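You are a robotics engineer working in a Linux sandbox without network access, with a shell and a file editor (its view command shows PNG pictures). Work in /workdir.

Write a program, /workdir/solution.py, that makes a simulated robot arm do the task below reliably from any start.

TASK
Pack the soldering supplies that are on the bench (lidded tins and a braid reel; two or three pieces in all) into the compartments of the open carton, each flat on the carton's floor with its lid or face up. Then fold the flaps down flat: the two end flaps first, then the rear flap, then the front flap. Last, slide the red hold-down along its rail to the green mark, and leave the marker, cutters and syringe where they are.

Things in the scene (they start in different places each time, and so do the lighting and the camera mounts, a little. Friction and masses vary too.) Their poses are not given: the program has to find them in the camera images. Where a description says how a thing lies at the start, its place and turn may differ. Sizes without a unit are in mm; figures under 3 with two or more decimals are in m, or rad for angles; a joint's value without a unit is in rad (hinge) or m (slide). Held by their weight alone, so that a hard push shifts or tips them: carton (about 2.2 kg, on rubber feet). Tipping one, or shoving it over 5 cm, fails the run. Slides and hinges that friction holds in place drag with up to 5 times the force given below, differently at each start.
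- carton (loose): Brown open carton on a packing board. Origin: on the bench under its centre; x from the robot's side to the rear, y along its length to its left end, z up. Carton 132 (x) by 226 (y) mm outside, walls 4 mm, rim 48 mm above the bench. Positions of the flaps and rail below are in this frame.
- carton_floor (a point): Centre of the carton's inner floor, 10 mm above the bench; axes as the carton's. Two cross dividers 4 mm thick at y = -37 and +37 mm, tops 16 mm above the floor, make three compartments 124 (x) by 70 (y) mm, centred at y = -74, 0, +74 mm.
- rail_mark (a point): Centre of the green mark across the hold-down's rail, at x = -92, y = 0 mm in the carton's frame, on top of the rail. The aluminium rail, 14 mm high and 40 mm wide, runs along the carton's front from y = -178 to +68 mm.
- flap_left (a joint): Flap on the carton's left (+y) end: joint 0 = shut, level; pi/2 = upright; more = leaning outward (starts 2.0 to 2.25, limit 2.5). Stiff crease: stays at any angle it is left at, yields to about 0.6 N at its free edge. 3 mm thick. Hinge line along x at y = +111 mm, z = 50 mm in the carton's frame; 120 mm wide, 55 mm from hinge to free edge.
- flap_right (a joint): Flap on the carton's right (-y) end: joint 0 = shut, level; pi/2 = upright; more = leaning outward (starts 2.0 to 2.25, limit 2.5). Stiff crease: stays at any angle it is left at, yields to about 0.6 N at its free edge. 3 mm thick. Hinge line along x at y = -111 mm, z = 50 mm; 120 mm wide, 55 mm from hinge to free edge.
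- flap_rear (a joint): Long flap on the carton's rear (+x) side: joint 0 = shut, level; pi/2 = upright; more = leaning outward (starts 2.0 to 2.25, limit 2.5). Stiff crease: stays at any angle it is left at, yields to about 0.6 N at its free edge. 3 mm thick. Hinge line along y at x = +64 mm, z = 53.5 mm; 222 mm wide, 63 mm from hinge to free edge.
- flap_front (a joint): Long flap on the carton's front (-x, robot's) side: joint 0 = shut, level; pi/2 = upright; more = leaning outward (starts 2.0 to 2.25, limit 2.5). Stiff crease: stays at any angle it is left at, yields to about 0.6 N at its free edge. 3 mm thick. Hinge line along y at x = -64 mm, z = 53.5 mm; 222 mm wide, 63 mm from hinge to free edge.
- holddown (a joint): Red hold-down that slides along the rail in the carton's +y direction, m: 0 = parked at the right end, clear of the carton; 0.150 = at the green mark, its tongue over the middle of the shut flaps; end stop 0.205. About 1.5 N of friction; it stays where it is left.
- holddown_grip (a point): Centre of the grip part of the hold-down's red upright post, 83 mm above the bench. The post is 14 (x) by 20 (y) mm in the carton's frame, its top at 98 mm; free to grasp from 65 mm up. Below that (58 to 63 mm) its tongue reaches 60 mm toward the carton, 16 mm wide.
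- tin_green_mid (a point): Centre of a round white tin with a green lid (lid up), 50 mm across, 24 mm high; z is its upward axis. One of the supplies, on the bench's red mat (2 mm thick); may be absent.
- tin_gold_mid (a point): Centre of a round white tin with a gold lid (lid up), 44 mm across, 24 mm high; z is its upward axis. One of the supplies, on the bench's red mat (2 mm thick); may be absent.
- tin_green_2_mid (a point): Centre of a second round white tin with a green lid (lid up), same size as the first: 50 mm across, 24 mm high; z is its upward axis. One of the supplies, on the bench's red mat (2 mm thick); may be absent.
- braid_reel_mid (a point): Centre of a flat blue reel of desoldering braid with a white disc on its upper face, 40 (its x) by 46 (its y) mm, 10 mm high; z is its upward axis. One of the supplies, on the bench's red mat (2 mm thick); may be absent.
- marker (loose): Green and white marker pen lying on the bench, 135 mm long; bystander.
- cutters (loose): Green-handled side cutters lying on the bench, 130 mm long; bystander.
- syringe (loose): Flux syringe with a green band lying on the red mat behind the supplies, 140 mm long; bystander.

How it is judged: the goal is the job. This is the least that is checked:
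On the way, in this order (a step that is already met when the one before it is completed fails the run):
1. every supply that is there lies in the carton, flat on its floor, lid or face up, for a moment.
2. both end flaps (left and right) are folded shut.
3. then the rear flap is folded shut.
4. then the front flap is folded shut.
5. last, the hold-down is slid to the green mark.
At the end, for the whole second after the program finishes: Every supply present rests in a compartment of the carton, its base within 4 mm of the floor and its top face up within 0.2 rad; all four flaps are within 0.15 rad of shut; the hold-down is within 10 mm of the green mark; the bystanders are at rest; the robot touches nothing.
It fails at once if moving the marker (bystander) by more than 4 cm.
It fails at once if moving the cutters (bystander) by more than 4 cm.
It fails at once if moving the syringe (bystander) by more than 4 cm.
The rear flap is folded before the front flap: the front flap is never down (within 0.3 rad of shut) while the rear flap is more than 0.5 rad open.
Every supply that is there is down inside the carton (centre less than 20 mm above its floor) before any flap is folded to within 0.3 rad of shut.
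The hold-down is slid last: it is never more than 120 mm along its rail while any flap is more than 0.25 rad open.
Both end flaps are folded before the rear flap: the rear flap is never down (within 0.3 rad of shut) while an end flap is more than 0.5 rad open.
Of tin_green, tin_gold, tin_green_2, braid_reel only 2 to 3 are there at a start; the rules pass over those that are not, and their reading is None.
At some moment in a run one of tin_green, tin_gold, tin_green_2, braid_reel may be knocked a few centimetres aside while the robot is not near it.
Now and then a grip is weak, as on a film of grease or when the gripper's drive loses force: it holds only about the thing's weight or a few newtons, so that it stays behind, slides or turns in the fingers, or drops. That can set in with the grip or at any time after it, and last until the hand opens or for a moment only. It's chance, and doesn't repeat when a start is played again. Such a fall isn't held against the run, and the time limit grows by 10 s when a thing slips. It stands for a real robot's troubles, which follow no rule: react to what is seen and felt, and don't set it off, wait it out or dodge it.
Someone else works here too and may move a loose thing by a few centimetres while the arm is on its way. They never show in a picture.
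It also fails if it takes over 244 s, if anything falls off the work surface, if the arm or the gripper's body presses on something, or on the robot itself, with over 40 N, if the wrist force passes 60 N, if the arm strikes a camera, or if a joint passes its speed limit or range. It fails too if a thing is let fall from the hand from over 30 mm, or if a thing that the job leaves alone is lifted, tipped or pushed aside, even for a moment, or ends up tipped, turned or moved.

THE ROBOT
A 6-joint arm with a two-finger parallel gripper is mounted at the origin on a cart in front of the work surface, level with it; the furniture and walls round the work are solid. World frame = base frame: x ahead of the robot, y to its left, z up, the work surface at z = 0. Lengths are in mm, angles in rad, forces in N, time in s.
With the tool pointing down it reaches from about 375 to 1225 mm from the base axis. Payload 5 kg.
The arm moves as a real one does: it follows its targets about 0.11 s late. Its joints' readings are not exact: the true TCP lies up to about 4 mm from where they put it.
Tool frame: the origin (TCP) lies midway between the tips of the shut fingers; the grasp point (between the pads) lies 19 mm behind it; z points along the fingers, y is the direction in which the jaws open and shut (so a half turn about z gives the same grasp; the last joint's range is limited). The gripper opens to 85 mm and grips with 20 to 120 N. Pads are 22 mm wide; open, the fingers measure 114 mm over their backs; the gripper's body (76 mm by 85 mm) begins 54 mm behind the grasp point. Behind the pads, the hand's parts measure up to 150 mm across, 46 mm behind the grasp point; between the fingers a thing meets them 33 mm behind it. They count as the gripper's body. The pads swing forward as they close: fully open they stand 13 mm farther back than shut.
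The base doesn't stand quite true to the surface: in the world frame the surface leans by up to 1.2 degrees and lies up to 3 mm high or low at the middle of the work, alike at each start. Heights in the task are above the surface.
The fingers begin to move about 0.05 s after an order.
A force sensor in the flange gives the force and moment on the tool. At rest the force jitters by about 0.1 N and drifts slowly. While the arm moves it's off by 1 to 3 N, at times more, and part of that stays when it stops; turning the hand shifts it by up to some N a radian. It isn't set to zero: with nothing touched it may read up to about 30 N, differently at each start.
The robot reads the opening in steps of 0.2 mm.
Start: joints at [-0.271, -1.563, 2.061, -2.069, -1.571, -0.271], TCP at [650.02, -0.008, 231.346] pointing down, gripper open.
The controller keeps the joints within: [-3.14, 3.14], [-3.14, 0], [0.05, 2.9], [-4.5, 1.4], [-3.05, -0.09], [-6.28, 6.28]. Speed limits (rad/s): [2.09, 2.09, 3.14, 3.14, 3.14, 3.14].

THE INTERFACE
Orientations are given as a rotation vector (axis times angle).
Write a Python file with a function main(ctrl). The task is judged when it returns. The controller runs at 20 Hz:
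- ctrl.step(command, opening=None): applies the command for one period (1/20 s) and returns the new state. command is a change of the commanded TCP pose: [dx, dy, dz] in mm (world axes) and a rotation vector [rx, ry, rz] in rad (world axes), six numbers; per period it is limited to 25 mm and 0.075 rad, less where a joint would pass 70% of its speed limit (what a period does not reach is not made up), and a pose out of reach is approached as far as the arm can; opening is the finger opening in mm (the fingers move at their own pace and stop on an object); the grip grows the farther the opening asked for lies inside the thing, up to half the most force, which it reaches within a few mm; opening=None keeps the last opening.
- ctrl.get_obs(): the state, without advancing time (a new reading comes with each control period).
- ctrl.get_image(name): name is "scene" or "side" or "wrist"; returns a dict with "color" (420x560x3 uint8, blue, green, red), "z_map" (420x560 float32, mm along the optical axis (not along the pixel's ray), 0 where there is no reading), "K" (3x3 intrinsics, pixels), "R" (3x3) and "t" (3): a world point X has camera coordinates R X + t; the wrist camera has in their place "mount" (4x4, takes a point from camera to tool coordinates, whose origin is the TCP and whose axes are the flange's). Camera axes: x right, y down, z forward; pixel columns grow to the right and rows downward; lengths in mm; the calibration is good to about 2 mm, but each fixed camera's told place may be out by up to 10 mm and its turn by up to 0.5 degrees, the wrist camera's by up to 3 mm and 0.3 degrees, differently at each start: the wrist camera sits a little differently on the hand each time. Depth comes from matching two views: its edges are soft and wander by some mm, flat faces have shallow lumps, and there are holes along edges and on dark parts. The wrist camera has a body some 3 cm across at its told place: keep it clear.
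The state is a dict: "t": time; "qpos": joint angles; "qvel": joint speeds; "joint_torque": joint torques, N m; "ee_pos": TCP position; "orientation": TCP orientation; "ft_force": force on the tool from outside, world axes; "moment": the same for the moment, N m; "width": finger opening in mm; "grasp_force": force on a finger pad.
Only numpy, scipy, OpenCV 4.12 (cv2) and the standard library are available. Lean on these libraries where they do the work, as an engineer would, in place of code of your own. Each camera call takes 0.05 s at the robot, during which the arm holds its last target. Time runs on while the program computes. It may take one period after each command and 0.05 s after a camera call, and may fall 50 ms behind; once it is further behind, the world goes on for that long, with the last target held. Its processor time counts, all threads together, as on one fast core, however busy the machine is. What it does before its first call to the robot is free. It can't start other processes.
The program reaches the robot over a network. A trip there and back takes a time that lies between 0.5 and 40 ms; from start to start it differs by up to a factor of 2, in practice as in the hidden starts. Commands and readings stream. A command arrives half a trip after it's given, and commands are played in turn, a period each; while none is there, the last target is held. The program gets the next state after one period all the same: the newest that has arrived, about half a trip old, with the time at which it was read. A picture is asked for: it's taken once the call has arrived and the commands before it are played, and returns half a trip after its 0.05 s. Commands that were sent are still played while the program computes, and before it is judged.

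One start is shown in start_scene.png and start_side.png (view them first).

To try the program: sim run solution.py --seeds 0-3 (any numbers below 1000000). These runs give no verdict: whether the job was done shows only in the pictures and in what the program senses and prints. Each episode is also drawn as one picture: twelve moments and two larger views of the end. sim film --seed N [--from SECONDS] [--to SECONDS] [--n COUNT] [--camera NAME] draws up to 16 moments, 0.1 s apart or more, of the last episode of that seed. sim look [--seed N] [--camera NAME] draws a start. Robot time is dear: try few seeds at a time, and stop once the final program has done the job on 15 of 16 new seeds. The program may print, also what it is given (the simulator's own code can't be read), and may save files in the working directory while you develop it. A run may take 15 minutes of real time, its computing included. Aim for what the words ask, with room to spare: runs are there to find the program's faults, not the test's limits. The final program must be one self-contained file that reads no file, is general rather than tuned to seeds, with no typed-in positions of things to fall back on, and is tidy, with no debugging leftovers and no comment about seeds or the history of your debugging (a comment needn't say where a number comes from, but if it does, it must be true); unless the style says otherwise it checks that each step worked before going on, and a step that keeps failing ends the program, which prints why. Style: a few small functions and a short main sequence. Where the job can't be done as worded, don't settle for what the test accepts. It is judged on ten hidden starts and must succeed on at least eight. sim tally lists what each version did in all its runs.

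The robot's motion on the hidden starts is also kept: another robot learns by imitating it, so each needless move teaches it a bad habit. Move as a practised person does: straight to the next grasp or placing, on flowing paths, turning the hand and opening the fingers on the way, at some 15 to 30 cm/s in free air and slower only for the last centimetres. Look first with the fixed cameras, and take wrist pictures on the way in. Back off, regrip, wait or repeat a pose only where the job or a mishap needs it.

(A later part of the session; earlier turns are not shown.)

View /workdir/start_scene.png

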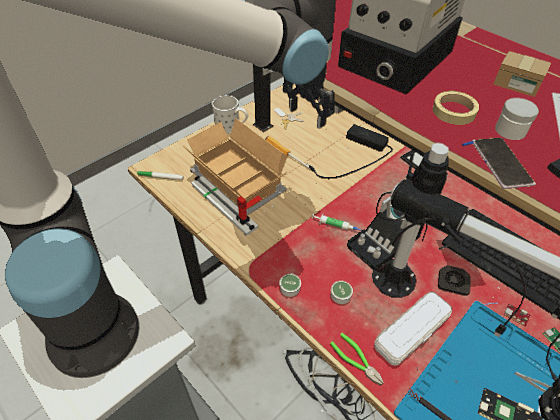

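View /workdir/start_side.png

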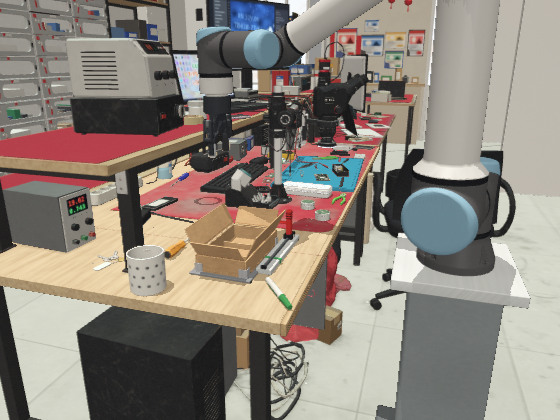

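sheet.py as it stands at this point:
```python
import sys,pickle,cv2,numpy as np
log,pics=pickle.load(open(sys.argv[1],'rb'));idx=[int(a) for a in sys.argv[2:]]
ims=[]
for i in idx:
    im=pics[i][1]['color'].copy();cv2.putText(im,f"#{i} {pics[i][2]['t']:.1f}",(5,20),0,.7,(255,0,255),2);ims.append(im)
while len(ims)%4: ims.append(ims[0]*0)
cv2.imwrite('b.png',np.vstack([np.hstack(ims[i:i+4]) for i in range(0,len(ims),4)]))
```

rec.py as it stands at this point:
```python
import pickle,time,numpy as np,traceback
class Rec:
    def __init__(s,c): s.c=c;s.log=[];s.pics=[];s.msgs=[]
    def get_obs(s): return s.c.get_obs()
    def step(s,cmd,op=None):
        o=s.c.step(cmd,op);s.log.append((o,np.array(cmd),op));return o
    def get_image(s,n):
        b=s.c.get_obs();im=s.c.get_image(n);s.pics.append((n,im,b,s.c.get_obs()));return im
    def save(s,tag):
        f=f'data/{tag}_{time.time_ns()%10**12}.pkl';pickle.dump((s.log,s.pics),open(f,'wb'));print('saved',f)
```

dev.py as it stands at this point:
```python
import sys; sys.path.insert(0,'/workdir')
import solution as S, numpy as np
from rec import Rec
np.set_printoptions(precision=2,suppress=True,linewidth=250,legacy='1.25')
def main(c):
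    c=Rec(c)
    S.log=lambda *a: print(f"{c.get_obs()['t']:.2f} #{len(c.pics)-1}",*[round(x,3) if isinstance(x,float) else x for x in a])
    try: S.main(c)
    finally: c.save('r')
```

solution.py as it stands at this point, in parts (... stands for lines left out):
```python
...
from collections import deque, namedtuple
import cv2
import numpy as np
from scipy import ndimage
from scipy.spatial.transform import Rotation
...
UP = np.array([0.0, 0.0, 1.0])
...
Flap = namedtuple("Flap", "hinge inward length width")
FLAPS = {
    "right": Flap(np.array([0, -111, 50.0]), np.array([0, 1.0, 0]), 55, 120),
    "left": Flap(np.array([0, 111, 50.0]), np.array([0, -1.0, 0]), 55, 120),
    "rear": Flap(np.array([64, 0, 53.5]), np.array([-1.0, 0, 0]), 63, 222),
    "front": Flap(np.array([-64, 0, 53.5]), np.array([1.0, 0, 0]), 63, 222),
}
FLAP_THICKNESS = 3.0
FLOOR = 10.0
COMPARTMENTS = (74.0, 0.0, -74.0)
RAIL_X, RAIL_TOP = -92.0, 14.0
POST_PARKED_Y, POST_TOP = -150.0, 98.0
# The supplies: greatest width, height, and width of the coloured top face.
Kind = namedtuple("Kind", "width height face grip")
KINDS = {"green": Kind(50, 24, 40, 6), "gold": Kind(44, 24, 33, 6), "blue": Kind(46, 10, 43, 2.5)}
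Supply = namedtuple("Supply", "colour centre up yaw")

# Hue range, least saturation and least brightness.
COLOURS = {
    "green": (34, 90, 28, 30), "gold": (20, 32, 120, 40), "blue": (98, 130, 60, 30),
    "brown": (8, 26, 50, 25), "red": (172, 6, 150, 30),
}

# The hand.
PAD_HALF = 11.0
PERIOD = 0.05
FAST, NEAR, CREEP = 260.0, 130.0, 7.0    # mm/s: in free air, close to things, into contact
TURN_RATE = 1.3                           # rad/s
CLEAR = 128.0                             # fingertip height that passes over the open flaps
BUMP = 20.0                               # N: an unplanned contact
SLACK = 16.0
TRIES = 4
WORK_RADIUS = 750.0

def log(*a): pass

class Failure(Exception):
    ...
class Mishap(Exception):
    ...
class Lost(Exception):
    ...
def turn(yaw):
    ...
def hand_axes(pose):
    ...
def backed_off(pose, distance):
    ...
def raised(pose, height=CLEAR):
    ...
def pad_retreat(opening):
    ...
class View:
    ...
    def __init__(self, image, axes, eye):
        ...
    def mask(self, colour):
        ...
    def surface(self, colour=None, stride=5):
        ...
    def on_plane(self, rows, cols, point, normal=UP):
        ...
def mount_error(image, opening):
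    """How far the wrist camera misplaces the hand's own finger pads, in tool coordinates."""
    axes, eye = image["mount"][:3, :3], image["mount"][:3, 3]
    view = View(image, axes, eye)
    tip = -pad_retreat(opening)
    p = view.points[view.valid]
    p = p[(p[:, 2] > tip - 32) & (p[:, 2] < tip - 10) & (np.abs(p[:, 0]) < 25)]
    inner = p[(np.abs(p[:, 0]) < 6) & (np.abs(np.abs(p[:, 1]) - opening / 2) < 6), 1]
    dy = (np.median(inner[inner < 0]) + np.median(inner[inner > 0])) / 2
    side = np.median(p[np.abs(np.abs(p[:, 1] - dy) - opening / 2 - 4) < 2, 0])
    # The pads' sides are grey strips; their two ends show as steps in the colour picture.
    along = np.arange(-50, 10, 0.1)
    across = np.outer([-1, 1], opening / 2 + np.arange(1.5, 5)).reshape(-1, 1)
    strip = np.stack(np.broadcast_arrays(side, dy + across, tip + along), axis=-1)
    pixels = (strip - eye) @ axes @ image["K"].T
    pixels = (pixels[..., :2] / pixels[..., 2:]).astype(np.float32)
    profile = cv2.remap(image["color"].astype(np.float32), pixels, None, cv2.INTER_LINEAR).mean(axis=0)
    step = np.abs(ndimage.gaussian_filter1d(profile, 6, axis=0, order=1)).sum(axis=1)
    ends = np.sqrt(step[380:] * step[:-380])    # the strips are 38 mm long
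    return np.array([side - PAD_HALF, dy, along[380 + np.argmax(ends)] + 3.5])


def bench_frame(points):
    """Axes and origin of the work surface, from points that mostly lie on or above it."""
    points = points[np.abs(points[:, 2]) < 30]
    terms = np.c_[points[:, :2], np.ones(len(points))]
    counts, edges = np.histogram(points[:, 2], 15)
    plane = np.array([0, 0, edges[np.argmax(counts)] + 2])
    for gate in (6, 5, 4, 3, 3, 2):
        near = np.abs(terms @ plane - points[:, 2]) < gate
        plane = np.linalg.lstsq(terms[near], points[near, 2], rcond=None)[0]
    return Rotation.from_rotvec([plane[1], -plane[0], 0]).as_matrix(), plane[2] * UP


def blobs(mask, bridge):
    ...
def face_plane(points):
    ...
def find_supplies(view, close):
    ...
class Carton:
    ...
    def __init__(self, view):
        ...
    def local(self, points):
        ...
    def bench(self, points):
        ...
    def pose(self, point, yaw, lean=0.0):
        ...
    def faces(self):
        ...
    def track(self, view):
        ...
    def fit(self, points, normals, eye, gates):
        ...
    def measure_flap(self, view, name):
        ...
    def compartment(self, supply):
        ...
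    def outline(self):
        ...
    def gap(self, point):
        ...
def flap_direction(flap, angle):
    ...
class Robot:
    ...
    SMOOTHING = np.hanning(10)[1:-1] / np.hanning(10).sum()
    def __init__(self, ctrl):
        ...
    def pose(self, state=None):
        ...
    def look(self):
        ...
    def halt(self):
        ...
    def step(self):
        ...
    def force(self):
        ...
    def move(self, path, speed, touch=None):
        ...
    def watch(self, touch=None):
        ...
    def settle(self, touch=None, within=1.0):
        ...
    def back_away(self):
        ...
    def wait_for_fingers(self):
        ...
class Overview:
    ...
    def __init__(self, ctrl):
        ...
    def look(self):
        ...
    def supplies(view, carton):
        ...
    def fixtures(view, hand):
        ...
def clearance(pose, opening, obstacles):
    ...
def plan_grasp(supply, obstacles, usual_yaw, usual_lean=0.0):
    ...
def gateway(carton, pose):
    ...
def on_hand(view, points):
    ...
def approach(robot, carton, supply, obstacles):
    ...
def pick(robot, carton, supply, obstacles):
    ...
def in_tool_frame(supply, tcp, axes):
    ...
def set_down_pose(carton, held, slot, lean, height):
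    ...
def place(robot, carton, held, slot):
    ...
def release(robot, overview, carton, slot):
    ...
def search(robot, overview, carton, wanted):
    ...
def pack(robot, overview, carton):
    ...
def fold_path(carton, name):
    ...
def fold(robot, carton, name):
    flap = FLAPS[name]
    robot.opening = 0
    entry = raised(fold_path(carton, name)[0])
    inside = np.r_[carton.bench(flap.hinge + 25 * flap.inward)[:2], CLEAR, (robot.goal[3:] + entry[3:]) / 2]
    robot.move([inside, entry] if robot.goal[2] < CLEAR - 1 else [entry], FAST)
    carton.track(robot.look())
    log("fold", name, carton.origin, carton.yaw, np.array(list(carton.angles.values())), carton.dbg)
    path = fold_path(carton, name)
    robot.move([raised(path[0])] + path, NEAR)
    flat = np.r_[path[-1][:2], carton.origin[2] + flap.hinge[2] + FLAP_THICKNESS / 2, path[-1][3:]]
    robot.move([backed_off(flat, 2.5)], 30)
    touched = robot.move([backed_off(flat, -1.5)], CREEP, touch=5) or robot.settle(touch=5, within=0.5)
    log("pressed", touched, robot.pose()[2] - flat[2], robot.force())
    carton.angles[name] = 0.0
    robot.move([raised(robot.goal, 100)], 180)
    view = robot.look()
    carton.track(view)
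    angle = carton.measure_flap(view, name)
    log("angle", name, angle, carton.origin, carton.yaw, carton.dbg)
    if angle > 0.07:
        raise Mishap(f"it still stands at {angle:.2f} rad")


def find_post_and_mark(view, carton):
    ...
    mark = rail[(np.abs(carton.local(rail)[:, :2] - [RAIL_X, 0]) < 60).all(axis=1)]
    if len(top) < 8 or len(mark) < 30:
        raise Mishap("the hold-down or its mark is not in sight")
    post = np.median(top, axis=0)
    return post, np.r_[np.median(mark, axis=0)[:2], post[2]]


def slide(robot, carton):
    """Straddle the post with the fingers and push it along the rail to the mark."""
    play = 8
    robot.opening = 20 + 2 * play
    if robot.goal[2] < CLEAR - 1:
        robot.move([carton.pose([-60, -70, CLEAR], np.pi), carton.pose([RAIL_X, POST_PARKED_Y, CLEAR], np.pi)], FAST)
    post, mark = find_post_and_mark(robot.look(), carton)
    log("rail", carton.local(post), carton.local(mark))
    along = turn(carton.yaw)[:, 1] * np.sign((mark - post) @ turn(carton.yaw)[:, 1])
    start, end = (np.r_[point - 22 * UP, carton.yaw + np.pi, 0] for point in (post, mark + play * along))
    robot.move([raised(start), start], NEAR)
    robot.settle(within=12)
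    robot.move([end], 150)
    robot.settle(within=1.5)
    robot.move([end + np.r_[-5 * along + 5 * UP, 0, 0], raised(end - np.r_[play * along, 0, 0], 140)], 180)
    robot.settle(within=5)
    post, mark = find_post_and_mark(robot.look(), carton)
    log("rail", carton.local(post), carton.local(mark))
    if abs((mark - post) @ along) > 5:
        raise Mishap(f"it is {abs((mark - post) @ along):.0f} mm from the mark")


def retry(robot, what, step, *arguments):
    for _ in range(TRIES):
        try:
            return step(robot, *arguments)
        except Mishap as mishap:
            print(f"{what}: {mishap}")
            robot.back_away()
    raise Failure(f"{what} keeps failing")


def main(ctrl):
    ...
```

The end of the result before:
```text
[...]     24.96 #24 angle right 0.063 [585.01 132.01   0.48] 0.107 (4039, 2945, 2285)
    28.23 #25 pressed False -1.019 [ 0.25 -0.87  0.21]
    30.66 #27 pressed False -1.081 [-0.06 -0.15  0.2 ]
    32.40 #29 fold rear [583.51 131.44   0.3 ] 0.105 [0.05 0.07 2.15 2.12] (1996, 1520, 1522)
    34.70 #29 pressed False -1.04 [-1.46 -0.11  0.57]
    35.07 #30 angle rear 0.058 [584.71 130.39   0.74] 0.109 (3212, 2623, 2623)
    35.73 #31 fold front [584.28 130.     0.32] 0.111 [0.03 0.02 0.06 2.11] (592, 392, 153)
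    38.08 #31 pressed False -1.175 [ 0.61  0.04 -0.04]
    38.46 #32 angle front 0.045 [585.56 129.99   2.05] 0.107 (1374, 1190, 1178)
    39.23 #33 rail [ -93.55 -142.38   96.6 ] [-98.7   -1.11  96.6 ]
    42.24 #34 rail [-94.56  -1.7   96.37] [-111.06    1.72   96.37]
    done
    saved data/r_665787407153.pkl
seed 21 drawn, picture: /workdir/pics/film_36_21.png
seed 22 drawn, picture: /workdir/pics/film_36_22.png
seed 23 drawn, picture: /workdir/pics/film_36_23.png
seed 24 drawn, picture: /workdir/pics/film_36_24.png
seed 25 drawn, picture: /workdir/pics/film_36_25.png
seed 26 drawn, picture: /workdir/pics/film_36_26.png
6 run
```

```bash
cd /workdir; cat > t7.py <<'E'
import pickle,glob,numpy as np,solution as S,time,sys,cv2
np.set_printoptions(precision=2,suppress=True,linewidth=250,legacy='1.25')
ims=[]
for f in sys.argv[1:]:
    log,pics=pickle.load(open(f,'rb'))
    print(f,S.mount_error(pics[0][1],pics[0][2]['width']),S.mount_error(pics[1][1],pics[0][2]['width']),S.mount_error(pics[3][1],pics[0][2]['width']))
    ims.append(cv2.resize(pics[0][1]['color'][240:340,100:440],None,fx=3,fy=3,interpolation=cv2.INTER_NEAREST))
cv2.imwrite('a.png',np.vstack(ims))
log,pics=pickle.load(open('data/r_552653145813.pkl','rb'))
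for o,c,op in log:
    if 38.4<o['t']<40.2: print(round(o['t'],2),o['ee_pos'],o['ft_force'])
E
python3 t7.py data/r_500237308982.pkl data/r_550804933721.pkl data/r_552653145813.pkl data/r_555975201379.pkl data/r_590162515011.pkl data/r_665787407153.pkl; sed -n '/seed 21: /,/seed 22: /p' o.txt | cut -c1-250 | tail -12; python3 sheet.py data/r_500237308982.pkl 15 17 18 19 20 23 24 4; cp b.png c.png;  python3 sheet.py data/r_552653145813.pkl 30 31 32 38
```

View /workdir/a.png

View /workdir/c.png

View /workdir/b.png

```text
data/r_500237308982.pkl [1.06 0.3  0.2 ] [1.16 0.27 0.  ] [1.13 0.22 0.1 ]
data/r_550804933721.pkl [-1.32  0.47  2.1 ] [-1.23  0.5   1.9 ] [-1.34  0.58  2.  ]
data/r_552653145813.pkl [-0.47  0.5  -1.4 ] [-0.5   0.45 -1.6 ] [-0.41  0.46 -1.5 ]
data/r_555975201379.pkl [ 2.85 -2.18  1.2 ] [ 2.66 -2.06  1.4 ] [ 2.76 -2.13  1.2 ]
data/r_590162515011.pkl [-1.48 -1.66  1.  ] [-1.53 -1.72  1.1 ] [-1.58 -1.64  1.1 ]
data/r_665787407153.pkl [-2.42 -0.6   4.4 ] [-2.37 -0.56  4.3 ] [-2.35 -0.56  4.3 ]
38.42 [463.34 -18.92  81.17] [-25.43   8.26  -1.98]
38.47 [463.35 -18.24  80.46] [-25.85   7.85  -1.83]
38.52 [463.35 -16.63  80.18] [-25.4    6.86  -1.6 ]
38.57 [463.29 -13.75  80.06] [-24.65   6.96  -1.47]
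38.62 [463.18  -9.54  80.03] [-25.32  -1.15  -1.21]
38.67 [463.03  -4.22  80.04] [-25.97   0.21  -3.13]
38.72 [462.76   2.15  79.97] [-25.06   0.67  -2.17]
38.77 [462.51   9.04  79.92] [-24.79   0.74  -2.99]
38.82 [462.25  16.15  79.87] [-26.1   -0.08  -2.  ]
38.87 [461.98  23.35  79.82] [-24.42   0.22  -1.5 ]
38.92 [461.71  30.59  79.77] [-24.35   1.82  -0.64]
38.97 [461.44  37.84  79.72] [-23.27   0.79  -0.82]
39.02 [461.17  45.08  79.67] [-23.72   0.61  -0.65]
39.07 [460.91  52.33  79.62] [-24.11   0.75  -0.64]
39.12 [460.64  59.59  79.57] [-22.7    1.06  -0.37]
39.17 [460.37  66.84  79.52] [-23.64   0.58   0.44]
39.22 [460.1   74.09  79.47] [-23.37   0.38  -0.18]
39.27 [459.84  81.34  79.41] [-22.68   0.89   0.74]
39.32 [459.57  88.59  79.36] [-22.06   1.39  -0.32]
39.37 [459.3   95.82  79.31] [-22.2    2.04  -0.45]
39.42 [459.04 102.86  79.26] [-21.45   1.29   0.89]
39.47 [458.79 109.39  79.22] [-21.24   2.07   1.07]
39.52 [458.56 115.    79.18] [-20.97   2.43   1.09]
39.57 [458.37 119.34  79.14] [-20.21   2.08   1.68]
39.62 [458.25 122.3   79.13] [-20.34   2.74   1.56]
39.67 [458.18 124.02  79.11] [-20.42   2.07   1.41]
39.72 [458.15 124.87  79.11] [-20.43   1.62   1.72]
39.77 [458.15 125.21  79.11] [-20.72   1.32   1.4 ]
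39.82 [458.14 125.32  79.13] [-20.73   1.24   0.83]
39.87 [458.04 125.23  79.25] [-20.7    3.52  -3.25]
39.92 [457.66 125.04  79.67] [-23.97   6.17  -4.01]
39.97 [457.25 124.56  81.06] [-25.43   7.95  -2.98]
40.02 [457.08 123.67  83.96] [-25.05   8.87  -3.11]
40.07 [457.03 122.6   88.52] [-24.99   8.13  -2.75]
40.12 [457.05 121.56  94.6 ] [-25.31   9.18  -3.05]
40.17 [457.11 120.71 101.83] [-25.     9.32  -2.46]
    10.77 #12 grip 41.514 59.417 [-0.95  0.75  9.03]
    12.53 #13 place [562.95 141.68   0.65] 0.144 [2.12 2.01 2.17 2.08] (2217, 1900, 1900) [-0.48 -0.35 -7.03] [-0.01 -0.   -1.  ] 0.298 [553.43  72.91 131.54]
    13.00 #14 place [563.02 141.61   0.76] 0.144 [2.12 1.98 2.17 2.08] (2385, 2036, 2036) [-0.5  -0.51 -7.03] [-0.01 -0.   -1.  ] 0.231 [563.32 140.38 111.62]
    13.85 #14 down [-0.15 -0.47 -0.12]
    14.54 #16 left [(array([-0.07, 73.43, 22.31]), array([-0.  , -0.01,  1.  ])), (array([ 0.02,  0.3 , 21.86]), array([-0.  , -0.01,  1.  ]))] [562.99 141.56   0.58]
    the blue supply is not where it was seen; looking for the supplies again
    18.66 #20 search []
    21.89 #22 search [Supply(colour='green', centre=array([552.72, 213.64,  23.6 ]), up=array([-0.01, -0.  ,  1.  ]), yaw=0.14583210471067626), Supply(colour='gold', centre=array([563.19, 140.9 ,  23.22]), up=array([ 0.  , -0.02,  1.  ]), yaw=0.60211
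    23.52 #24 search [Supply(colour='green', centre=array([552.72, 213.64,  23.6 ]), up=array([-0.01, -0.  ,  1.  ]), yaw=0.14583210471067626), Supply(colour='gold', centre=array([563.19, 140.9 ,  23.22]), up=array([ 0.  , -0.02,  1.  ]), yaw=0.60211
    stopped: only 2 of the 3 supplies can be found
    saved data/r_500237308982.pkl
seed 22: ran (43.2 s, 0.13 s of it while the program computed)
```

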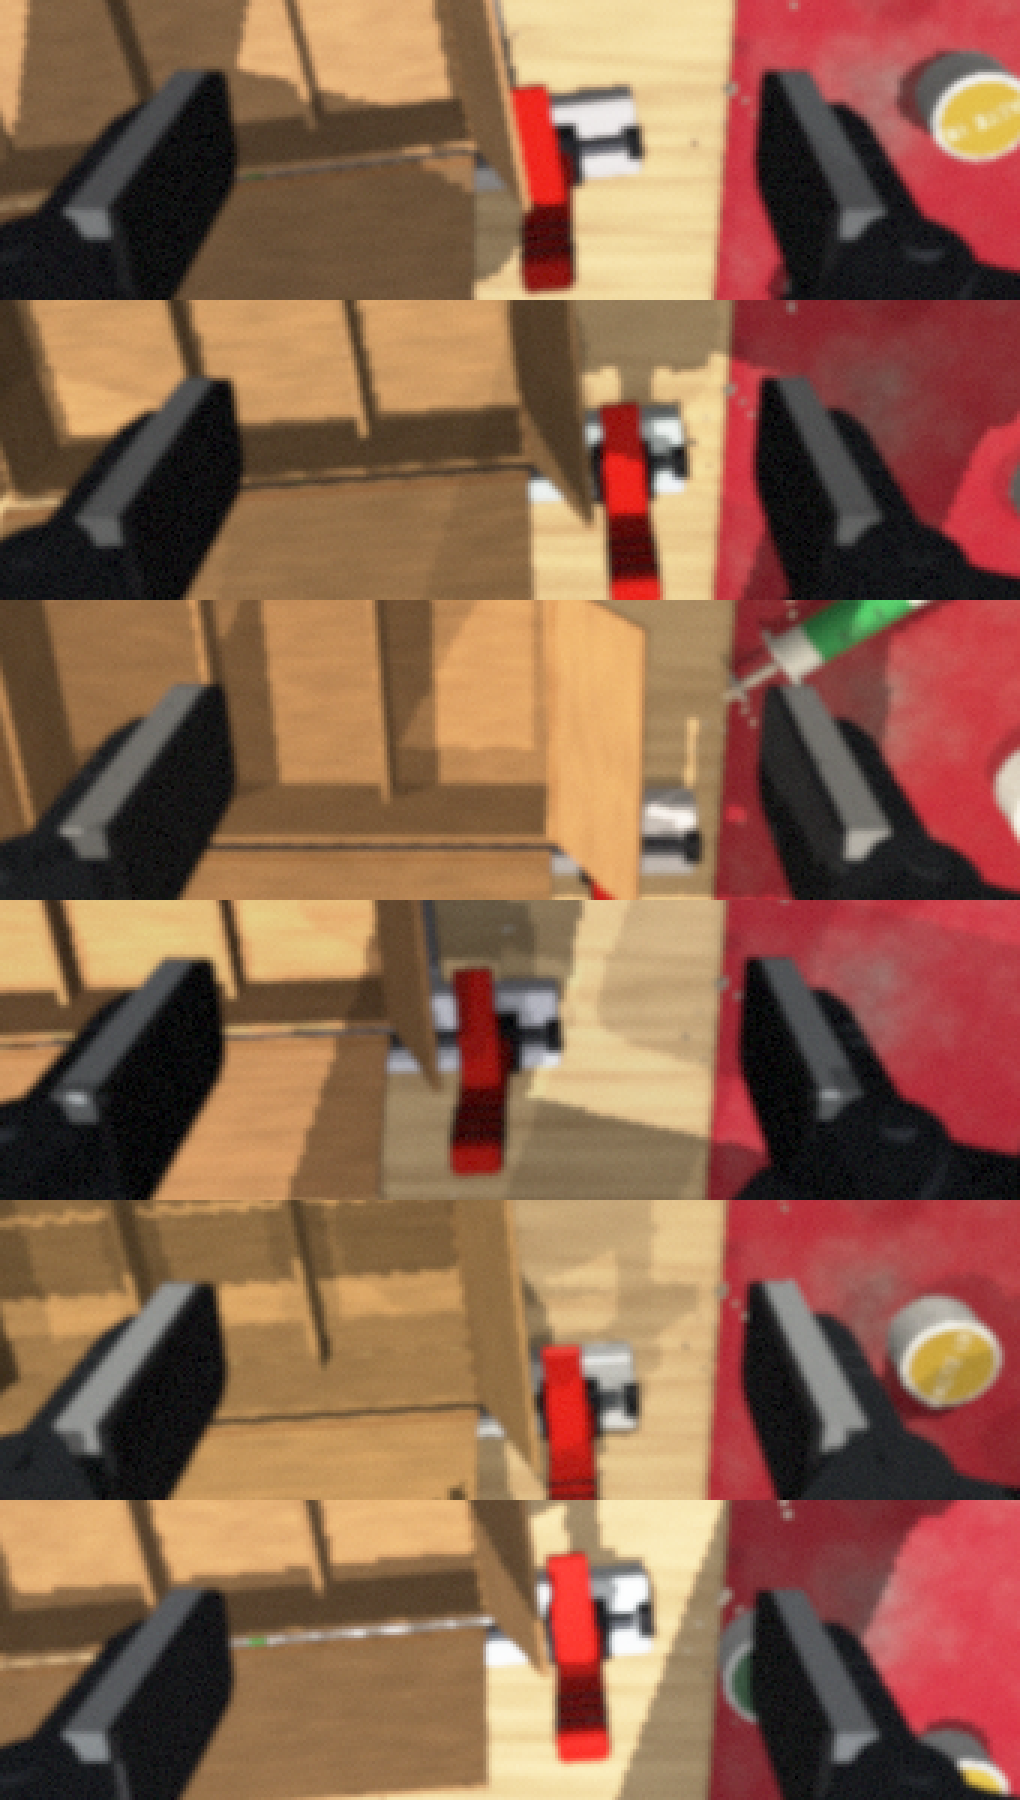

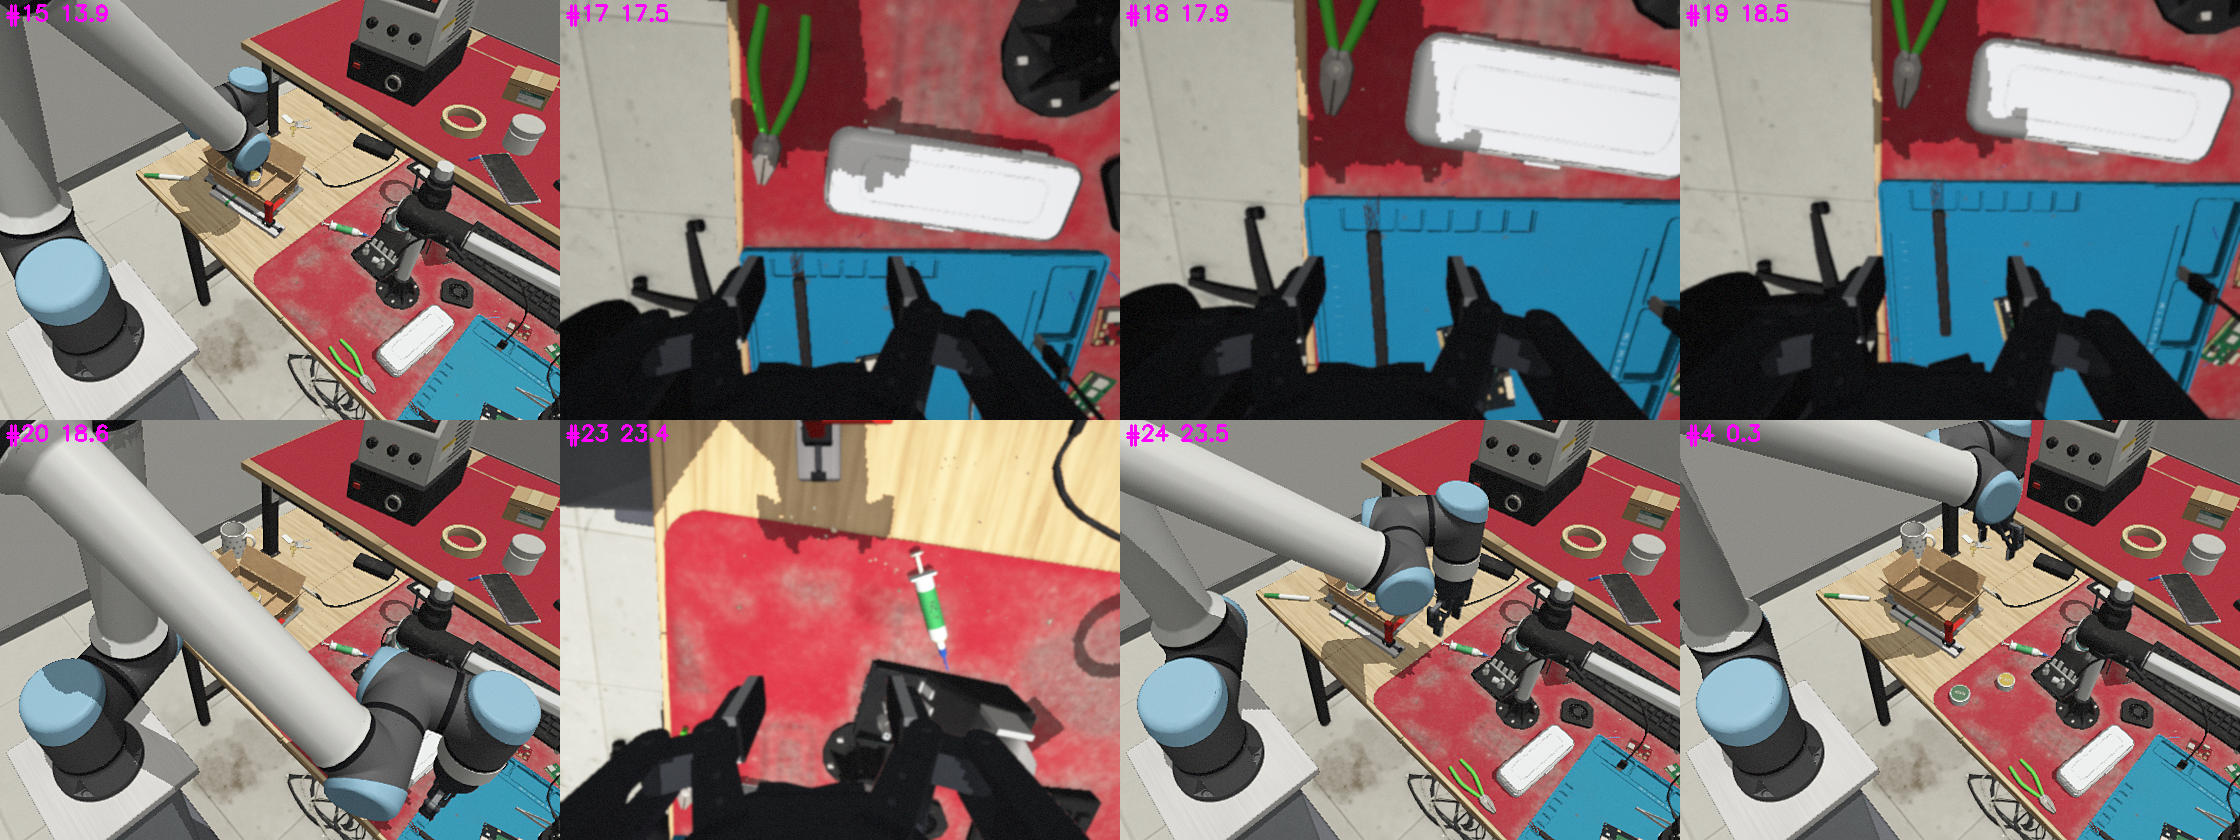

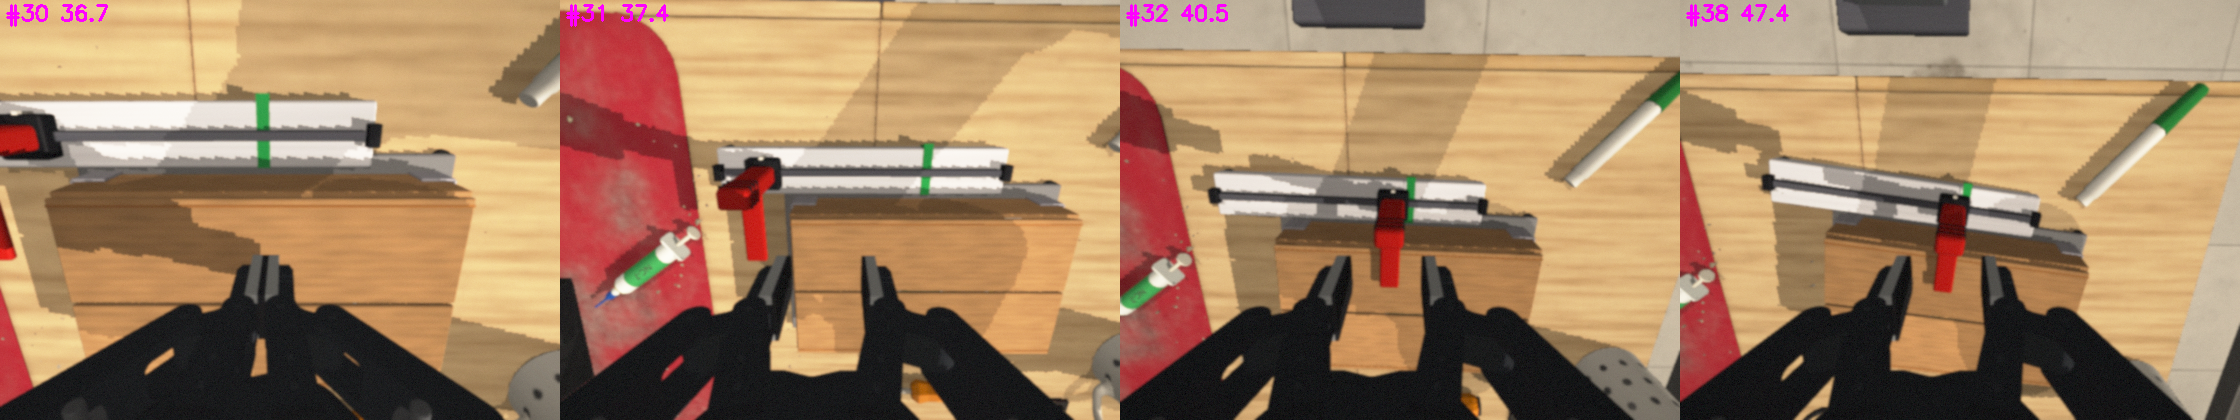

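```bash
cd /workdir; cat > t8.py <<'E'
import pickle,glob,numpy as np,solution as S,time,sys,cv2,inspect
from scipy import ndimage
src=inspect.getsource(S.mount_error).replace("    return np.array([side","    G['p']=profile;G['a']=along;G['side']=side;G['sep']=np.median(inner[inner>0])-np.median(inner[inner<0])\n    return np.array([side")
G={};ns=dict(vars(S),G=G);exec(src,ns)
fs=['data/r_263267343058.pkl','data/r_217397677949.pkl','data/r_550804933721.pkl','data/r_552653145813.pkl','data/r_555975201379.pkl','data/r_590162515011.pkl','data/r_665787407153.pkl']
img=np.full((len(fs)*200,1200,3),255,np.uint8)
for k,f in enumerate(fs):
    log,pics=pickle.load(open(f,'rb'));e=ns['mount_error'](pics[0][1],85.47)
    for ch,col in enumerate([(255,0,0),(0,160,0),(0,0,255)]):
        cv2.polylines(img,[np.c_[np.arange(600)*2,k*200+200-G['p'][:,ch]*.9].astype(np.int32)],False,col)
    for z in(e[2]-3.5,e[2]-41.5): x=int((z+50)*20);cv2.line(img,(x,k*200),(x,k*200+190),(0,0,0))
    print(f,e.round(1),G['sep'].round(1))
cv2.imwrite('a.png',img)
log,pics=pickle.load(open('data/r_552653145813.pkl','rb'))
for o,c,op in log:
    if 41.2<o['t']<42.2: print(round(o['t'],2),o['ee_pos'].round(1),o['ft_force'].round(1))
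E
python3 t8.py
```

View /workdir/a.png

```text
data/r_263267343058.pkl [-2.7  0.4  1.7] 86.1
data/r_217397677949.pkl [ 0.3  0.1 -0.7] 85.1
data/r_550804933721.pkl [-1.3  0.5  2.1] 85.0
data/r_552653145813.pkl [-0.5  0.5 -1.4] 85.1
data/r_555975201379.pkl [ 2.9 -2.2  1.2] 84.7
data/r_590162515011.pkl [-1.5 -1.7  1. ] 85.4
data/r_665787407153.pkl [-2.4 -0.6  4.4] 85.5
41.23 [458.9 118.1 111.9] [-24.5   8.5  -1. ]
41.27 [458.9 118.  105.6] [-24.6   7.4  -0.5]
41.33 [458.9 118.   99.4] [-25.3   7.9  -1. ]
41.38 [458.9 117.9  93.7] [-25.    8.8  -1.5]
41.42 [458.9 117.9  88.8] [-25.9   8.   -1. ]
41.48 [458.8 117.8  84.9] [-25.3   8.3  -2.7]
41.52 [458.7 117.8  82.3] [-24.8   8.5  -1.9]
41.58 [458.7 118.   80.9] [-25.5   8.4  -2. ]
41.62 [458.6 118.6  80.1] [-24.9   8.   -1.7]
41.67 [458.4 119.9  79.9] [-24.5   7.4  -1.4]
41.73 [457.9 122.2  79.8] [-25.1   7.6  -1.6]
41.77 [457.3 125.5  79.7] [-24.2   0.9  -1.2]
41.83 [456.7 129.1  79.8] [-22.6   0.9  -5.2]
41.88 [455.7 132.9  79.7] [-24.2   0.6  -1.9]
41.92 [455.  136.1  79.6] [-24.2   1.7  -2.1]
41.98 [454.5 138.4  79.6] [-23.5   2.1  -2.1]
42.02 [454.2 139.7  79.6] [-23.5   2.4  -1.9]
42.08 [454.1 140.4  79.6] [-23.9   1.6  -2.5]
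42.12 [454.  140.6  79.6] [-23.7   2.   -2.8]
42.17 [453.9 140.6  79.8] [-22.4   3.2  -5.8]
```

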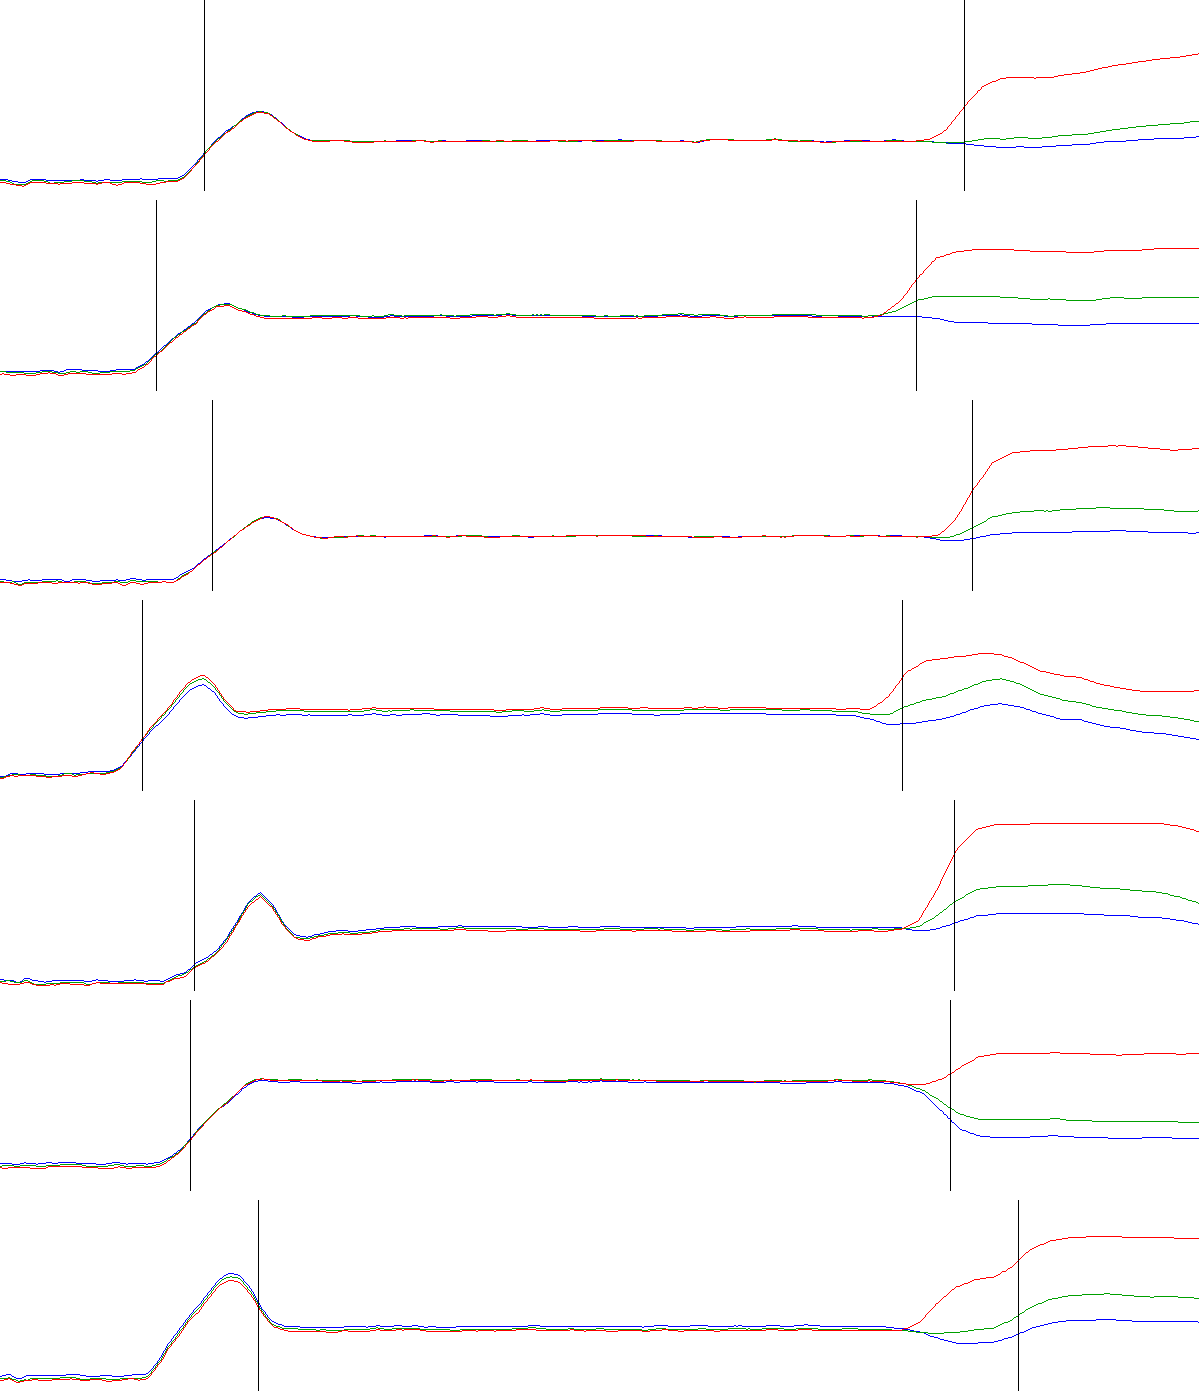

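```bash
cd /workdir; python3 - <<'E'
s=open('solution.py').read()
def rep(a,b,n=1):
    global s
    assert s.count(a)>=1,a
    s=s.replace(a,b)
a=s.index("    # The pads' sides are grey");b=s.index("def bench_frame")
s=s[:a]+'''    # The side of a pad is a grey strip that starts, against the black finger, 42 mm behind the tip.
    along = np.arange(-50, -20, 0.1)
    across = np.outer([-1, 1], opening / 2 + np.arange(1.5, 5)).reshape(-1, 1)
    strip = np.stack(np.broadcast_arrays(side, dy + across, tip + along), axis=-1)
    pixels = (strip - eye) @ axes @ image["K"].T
    pixels = (pixels[..., :2] / pixels[..., 2:]).astype(np.float32)
    grey = cv2.remap(image["color"].astype(np.float32), pixels, None, cv2.INTER_LINEAR).mean(axis=(0, 2))
    start = along[np.argmax(grey > 0.75 * grey[:30].mean() + 0.25 * grey[-100:].mean())]
    return np.array([side - PAD_HALF, dy, start + 42])


'''+s[b:]
a=s.index("def slide(");b=s.index("def retry(")
s=s[:a]+'''SQUEEZE, SINK = 19.3, 4
def slide(robot, carton):
    """Hold the post lightly and slide it to the mark.

    The hand sinks a little on the way: the pads' drag then presses the carton onto the bench,
    which keeps a stiff rail from taking the carton along.
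    """
    robot.opening = 36
    if robot.goal[2] < CLEAR - 1:
        robot.move([carton.pose([-60, -70, CLEAR], np.pi), carton.pose([RAIL_X, POST_PARKED_Y, CLEAR], np.pi)], FAST)
    post, mark = find_post_and_mark(robot.look(), carton)
    log("rail", carton.local(post), carton.local(mark))
    grasp = np.r_[post - 18 * UP, carton.yaw + np.pi, 0]
    robot.move([raised(grasp), grasp], NEAR)
    robot.settle(within=4)
    robot.opening = SQUEEZE
    robot.wait_for_fingers()
    along = turn(carton.yaw)[:, 1]
    for _ in range(TRIES):
        distance = (mark - post) @ along
        if abs(distance) < 3:
            break
        robot.move([robot.goal + np.r_[distance * along - SINK * UP, 0, 0]], 150)
        robot.settle(within=1.5)
        post, mark = find_post_and_mark(robot.look(), carton)
        log("rail", carton.local(post), carton.local(mark))
    robot.opening = 36
    robot.wait_for_fingers()
    robot.move([raised(robot.goal, 140)], 180)
    robot.settle(within=5)
    post, mark = find_post_and_mark(robot.look(), carton)
    log("rail", carton.local(post), carton.local(mark))
    if abs((mark - post) @ along) > 5:
        raise Mishap(f"it is {abs((mark - post) @ along):.0f} mm from the mark")


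'''+s[b:]
rep('"blue": (98, 130, 60, 30)','"blue": (104, 130, 60, 30)')
rep("backed_off(flat, -1.5)","backed_off(flat, -3)")
rep("BUMP = 20.0","BUMP = 35.0")
open('solution.py','w').write(s)
E
cat > dev2.py <<'E'
import sys; sys.path.insert(0,'/workdir')
import solution as S, numpy as np
from rec import Rec
np.set_printoptions(precision=1,suppress=True,linewidth=250,legacy='1.25')
def main(c):
    c=Rec(c)
    r=S.Robot(c);ca=S.Carton(r.look())
    r.move([ca.pose([0,-40,150],np.pi/2)],250);r.settle();ca.track(r.look())
    for n in S.FLAPS: S.retry(r,n,S.fold,ca,n)
    S.log=lambda *a: print(f"{c.get_obs()['t']:.2f} #{len(c.pics)-1}",*[round(x,3) if isinstance(x,float) else x for x in a])
    n=len(c.log)
    try: S.slide(r,ca)
    finally:
        f0=c.log[n+15][0]['ft_force']
        for o,_,op in c.log[n+25:n+90:2]: print(round(o['t'],2),ca.local(r.pose(o)[:3]),o['ft_force']-f0,o['width'],round(o['grasp_force'],1))
        c.save('q')
E
sim run dev2.py --seeds 23
```

```text
seed 23: ran (22.21 s)
  peaks (forces smoothed over 0.04 s; joint_speed as a share of its limit): {'wrist_N': 40.17, 'joint_speed': 0.44}; upsets: ['carton was moved 27 mm at 0.8 s']
  printed:
    16.78 #12 rail [ -93.4 -135.2   95.6] [-98.3  -0.2  95.6]
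    19.87 #13 rail [-94.3  -2.   96. ] [-111.6    0.6   96. ]
    20.90 #14 rail [-93.7  -1.5  96.9] [-111.2    0.2   96.9]
    17.43 [ -93.2 -135.3   97.4] [ 1.  -1.  -0.3] 35.964000000000006 0.0
    17.53 [ -93.3 -135.3   86.7] [ 0.8 -1.7 -1. ] 35.964000000000006 0.0
    17.63 [ -93.5 -135.2   80.2] [ 0.8 -1.5 -0.7] 35.964000000000006 0.0
    17.73 [ -93.5 -135.2   78. ] [ 0.  -1.2 -0.2] 33.522000000000006 0.0
    17.83 [ -93.3 -135.5   77.7] [-3.9 -7.8  5.2] 19.98 3.4
    17.93 [ -93.3 -135.5   77.8] [-4.8 -6.4  5.8] 19.536 15.0
    18.03 [ -93.2 -134.7   77.8] [-5.  -8.4  5.9] 19.536 15.1
    18.13 [ -93.2 -130.3   77.7] [-7.  -8.7 10.5] 19.536 15.7
    18.23 [ -93.  -120.8   77.6] [-12.8 -10.1  20.5] 19.536 16.9
    18.33 [ -92.8 -107.9   77.5] [-16.3  -8.8  27.4] 19.536 17.7
    18.43 [-92.6 -93.9  77.2] [-14.5  -8.6  29.1] 19.536 18.1
    18.53 [-92.3 -79.7  77. ] [-12.7  -8.3  31.2] 19.536 18.4
    18.63 [-92.1 -65.5  76.7] [-11.5  -9.2  32.9] 19.536 18.8
    18.73 [-91.9 -51.2  76.4] [-10.7  -8.2  32.9] 19.536 18.8
    18.83 [-91.8 -37.   76.1] [-10.7  -9.   36.4] 19.536 19.5
    18.93 [-91.6 -23.   75.8] [-8.5 -8.4 33.9] 19.536 19.5
    19.03 [-91.5 -11.   75.5] [-8.6 -8.  35.8] 19.536 20.0
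    19.13 [-91.4  -3.9  75.4] [-8.  -8.6 37.3] 19.536 20.1
    19.23 [-91.4  -1.4  75.4] [-7.3 -8.5 35. ] 19.536 19.8
    19.33 [-91.4  -0.9  75.3] [-8.  -8.2 37.1] 19.536 20.1
    19.43 [-91.4  -0.8  75.3] [-8.  -8.5 37.3] 19.536 20.2
    19.53 [-91.4  -0.8  75.3] [-8.2 -8.5 37.2] 19.536 20.2
    19.63 [-91.4  -0.8  75.3] [-8.1 -8.4 37.1] 19.536 20.2
    19.73 [-91.4  -0.8  75.3] [-8.  -8.4 37.2] 19.536 20.2
    19.92 [-91.4  -0.8  75.3] [-8.  -8.3 37.3] 19.536 20.2
    20.02 [-92.9  -0.3  74.1] [ 0.3 -1.  -1. ] 29.304 0.0
    20.12 [-93.3  -0.2  73.6] [ 0.3 -1.2 -0.5] 35.964000000000006 0.0
    20.22 [-93.4  -0.2  73.8] [ 0.  -1.3 -0.9] 35.964000000000006 0.0
    20.32 [-93.5  -0.2  76.4] [ 0.4 -1.9 -2.2] 35.964000000000006 0.0
    20.42 [-93.6  -0.2  84.4] [ 0.3 -1.3 -0.6] 35.964000000000006 0.0
    20.52 [-93.5  -0.2  97.9] [ 0.5 -1.6 -0.3] 35.964000000000006 0.0
    20.62 [-93.3  -0.2 113.5] [ 0.4 -1.1 -1.1] 35.964000000000006 0.0
    20.72 [-93.1  -0.2 127.3] [-0.8 -0.7 -0.1] 35.964000000000006 0.0
    saved data/q_883850138143.pkl
seed 23 drawn, picture: /workdir/pics/film_37_23.png
1 run
```

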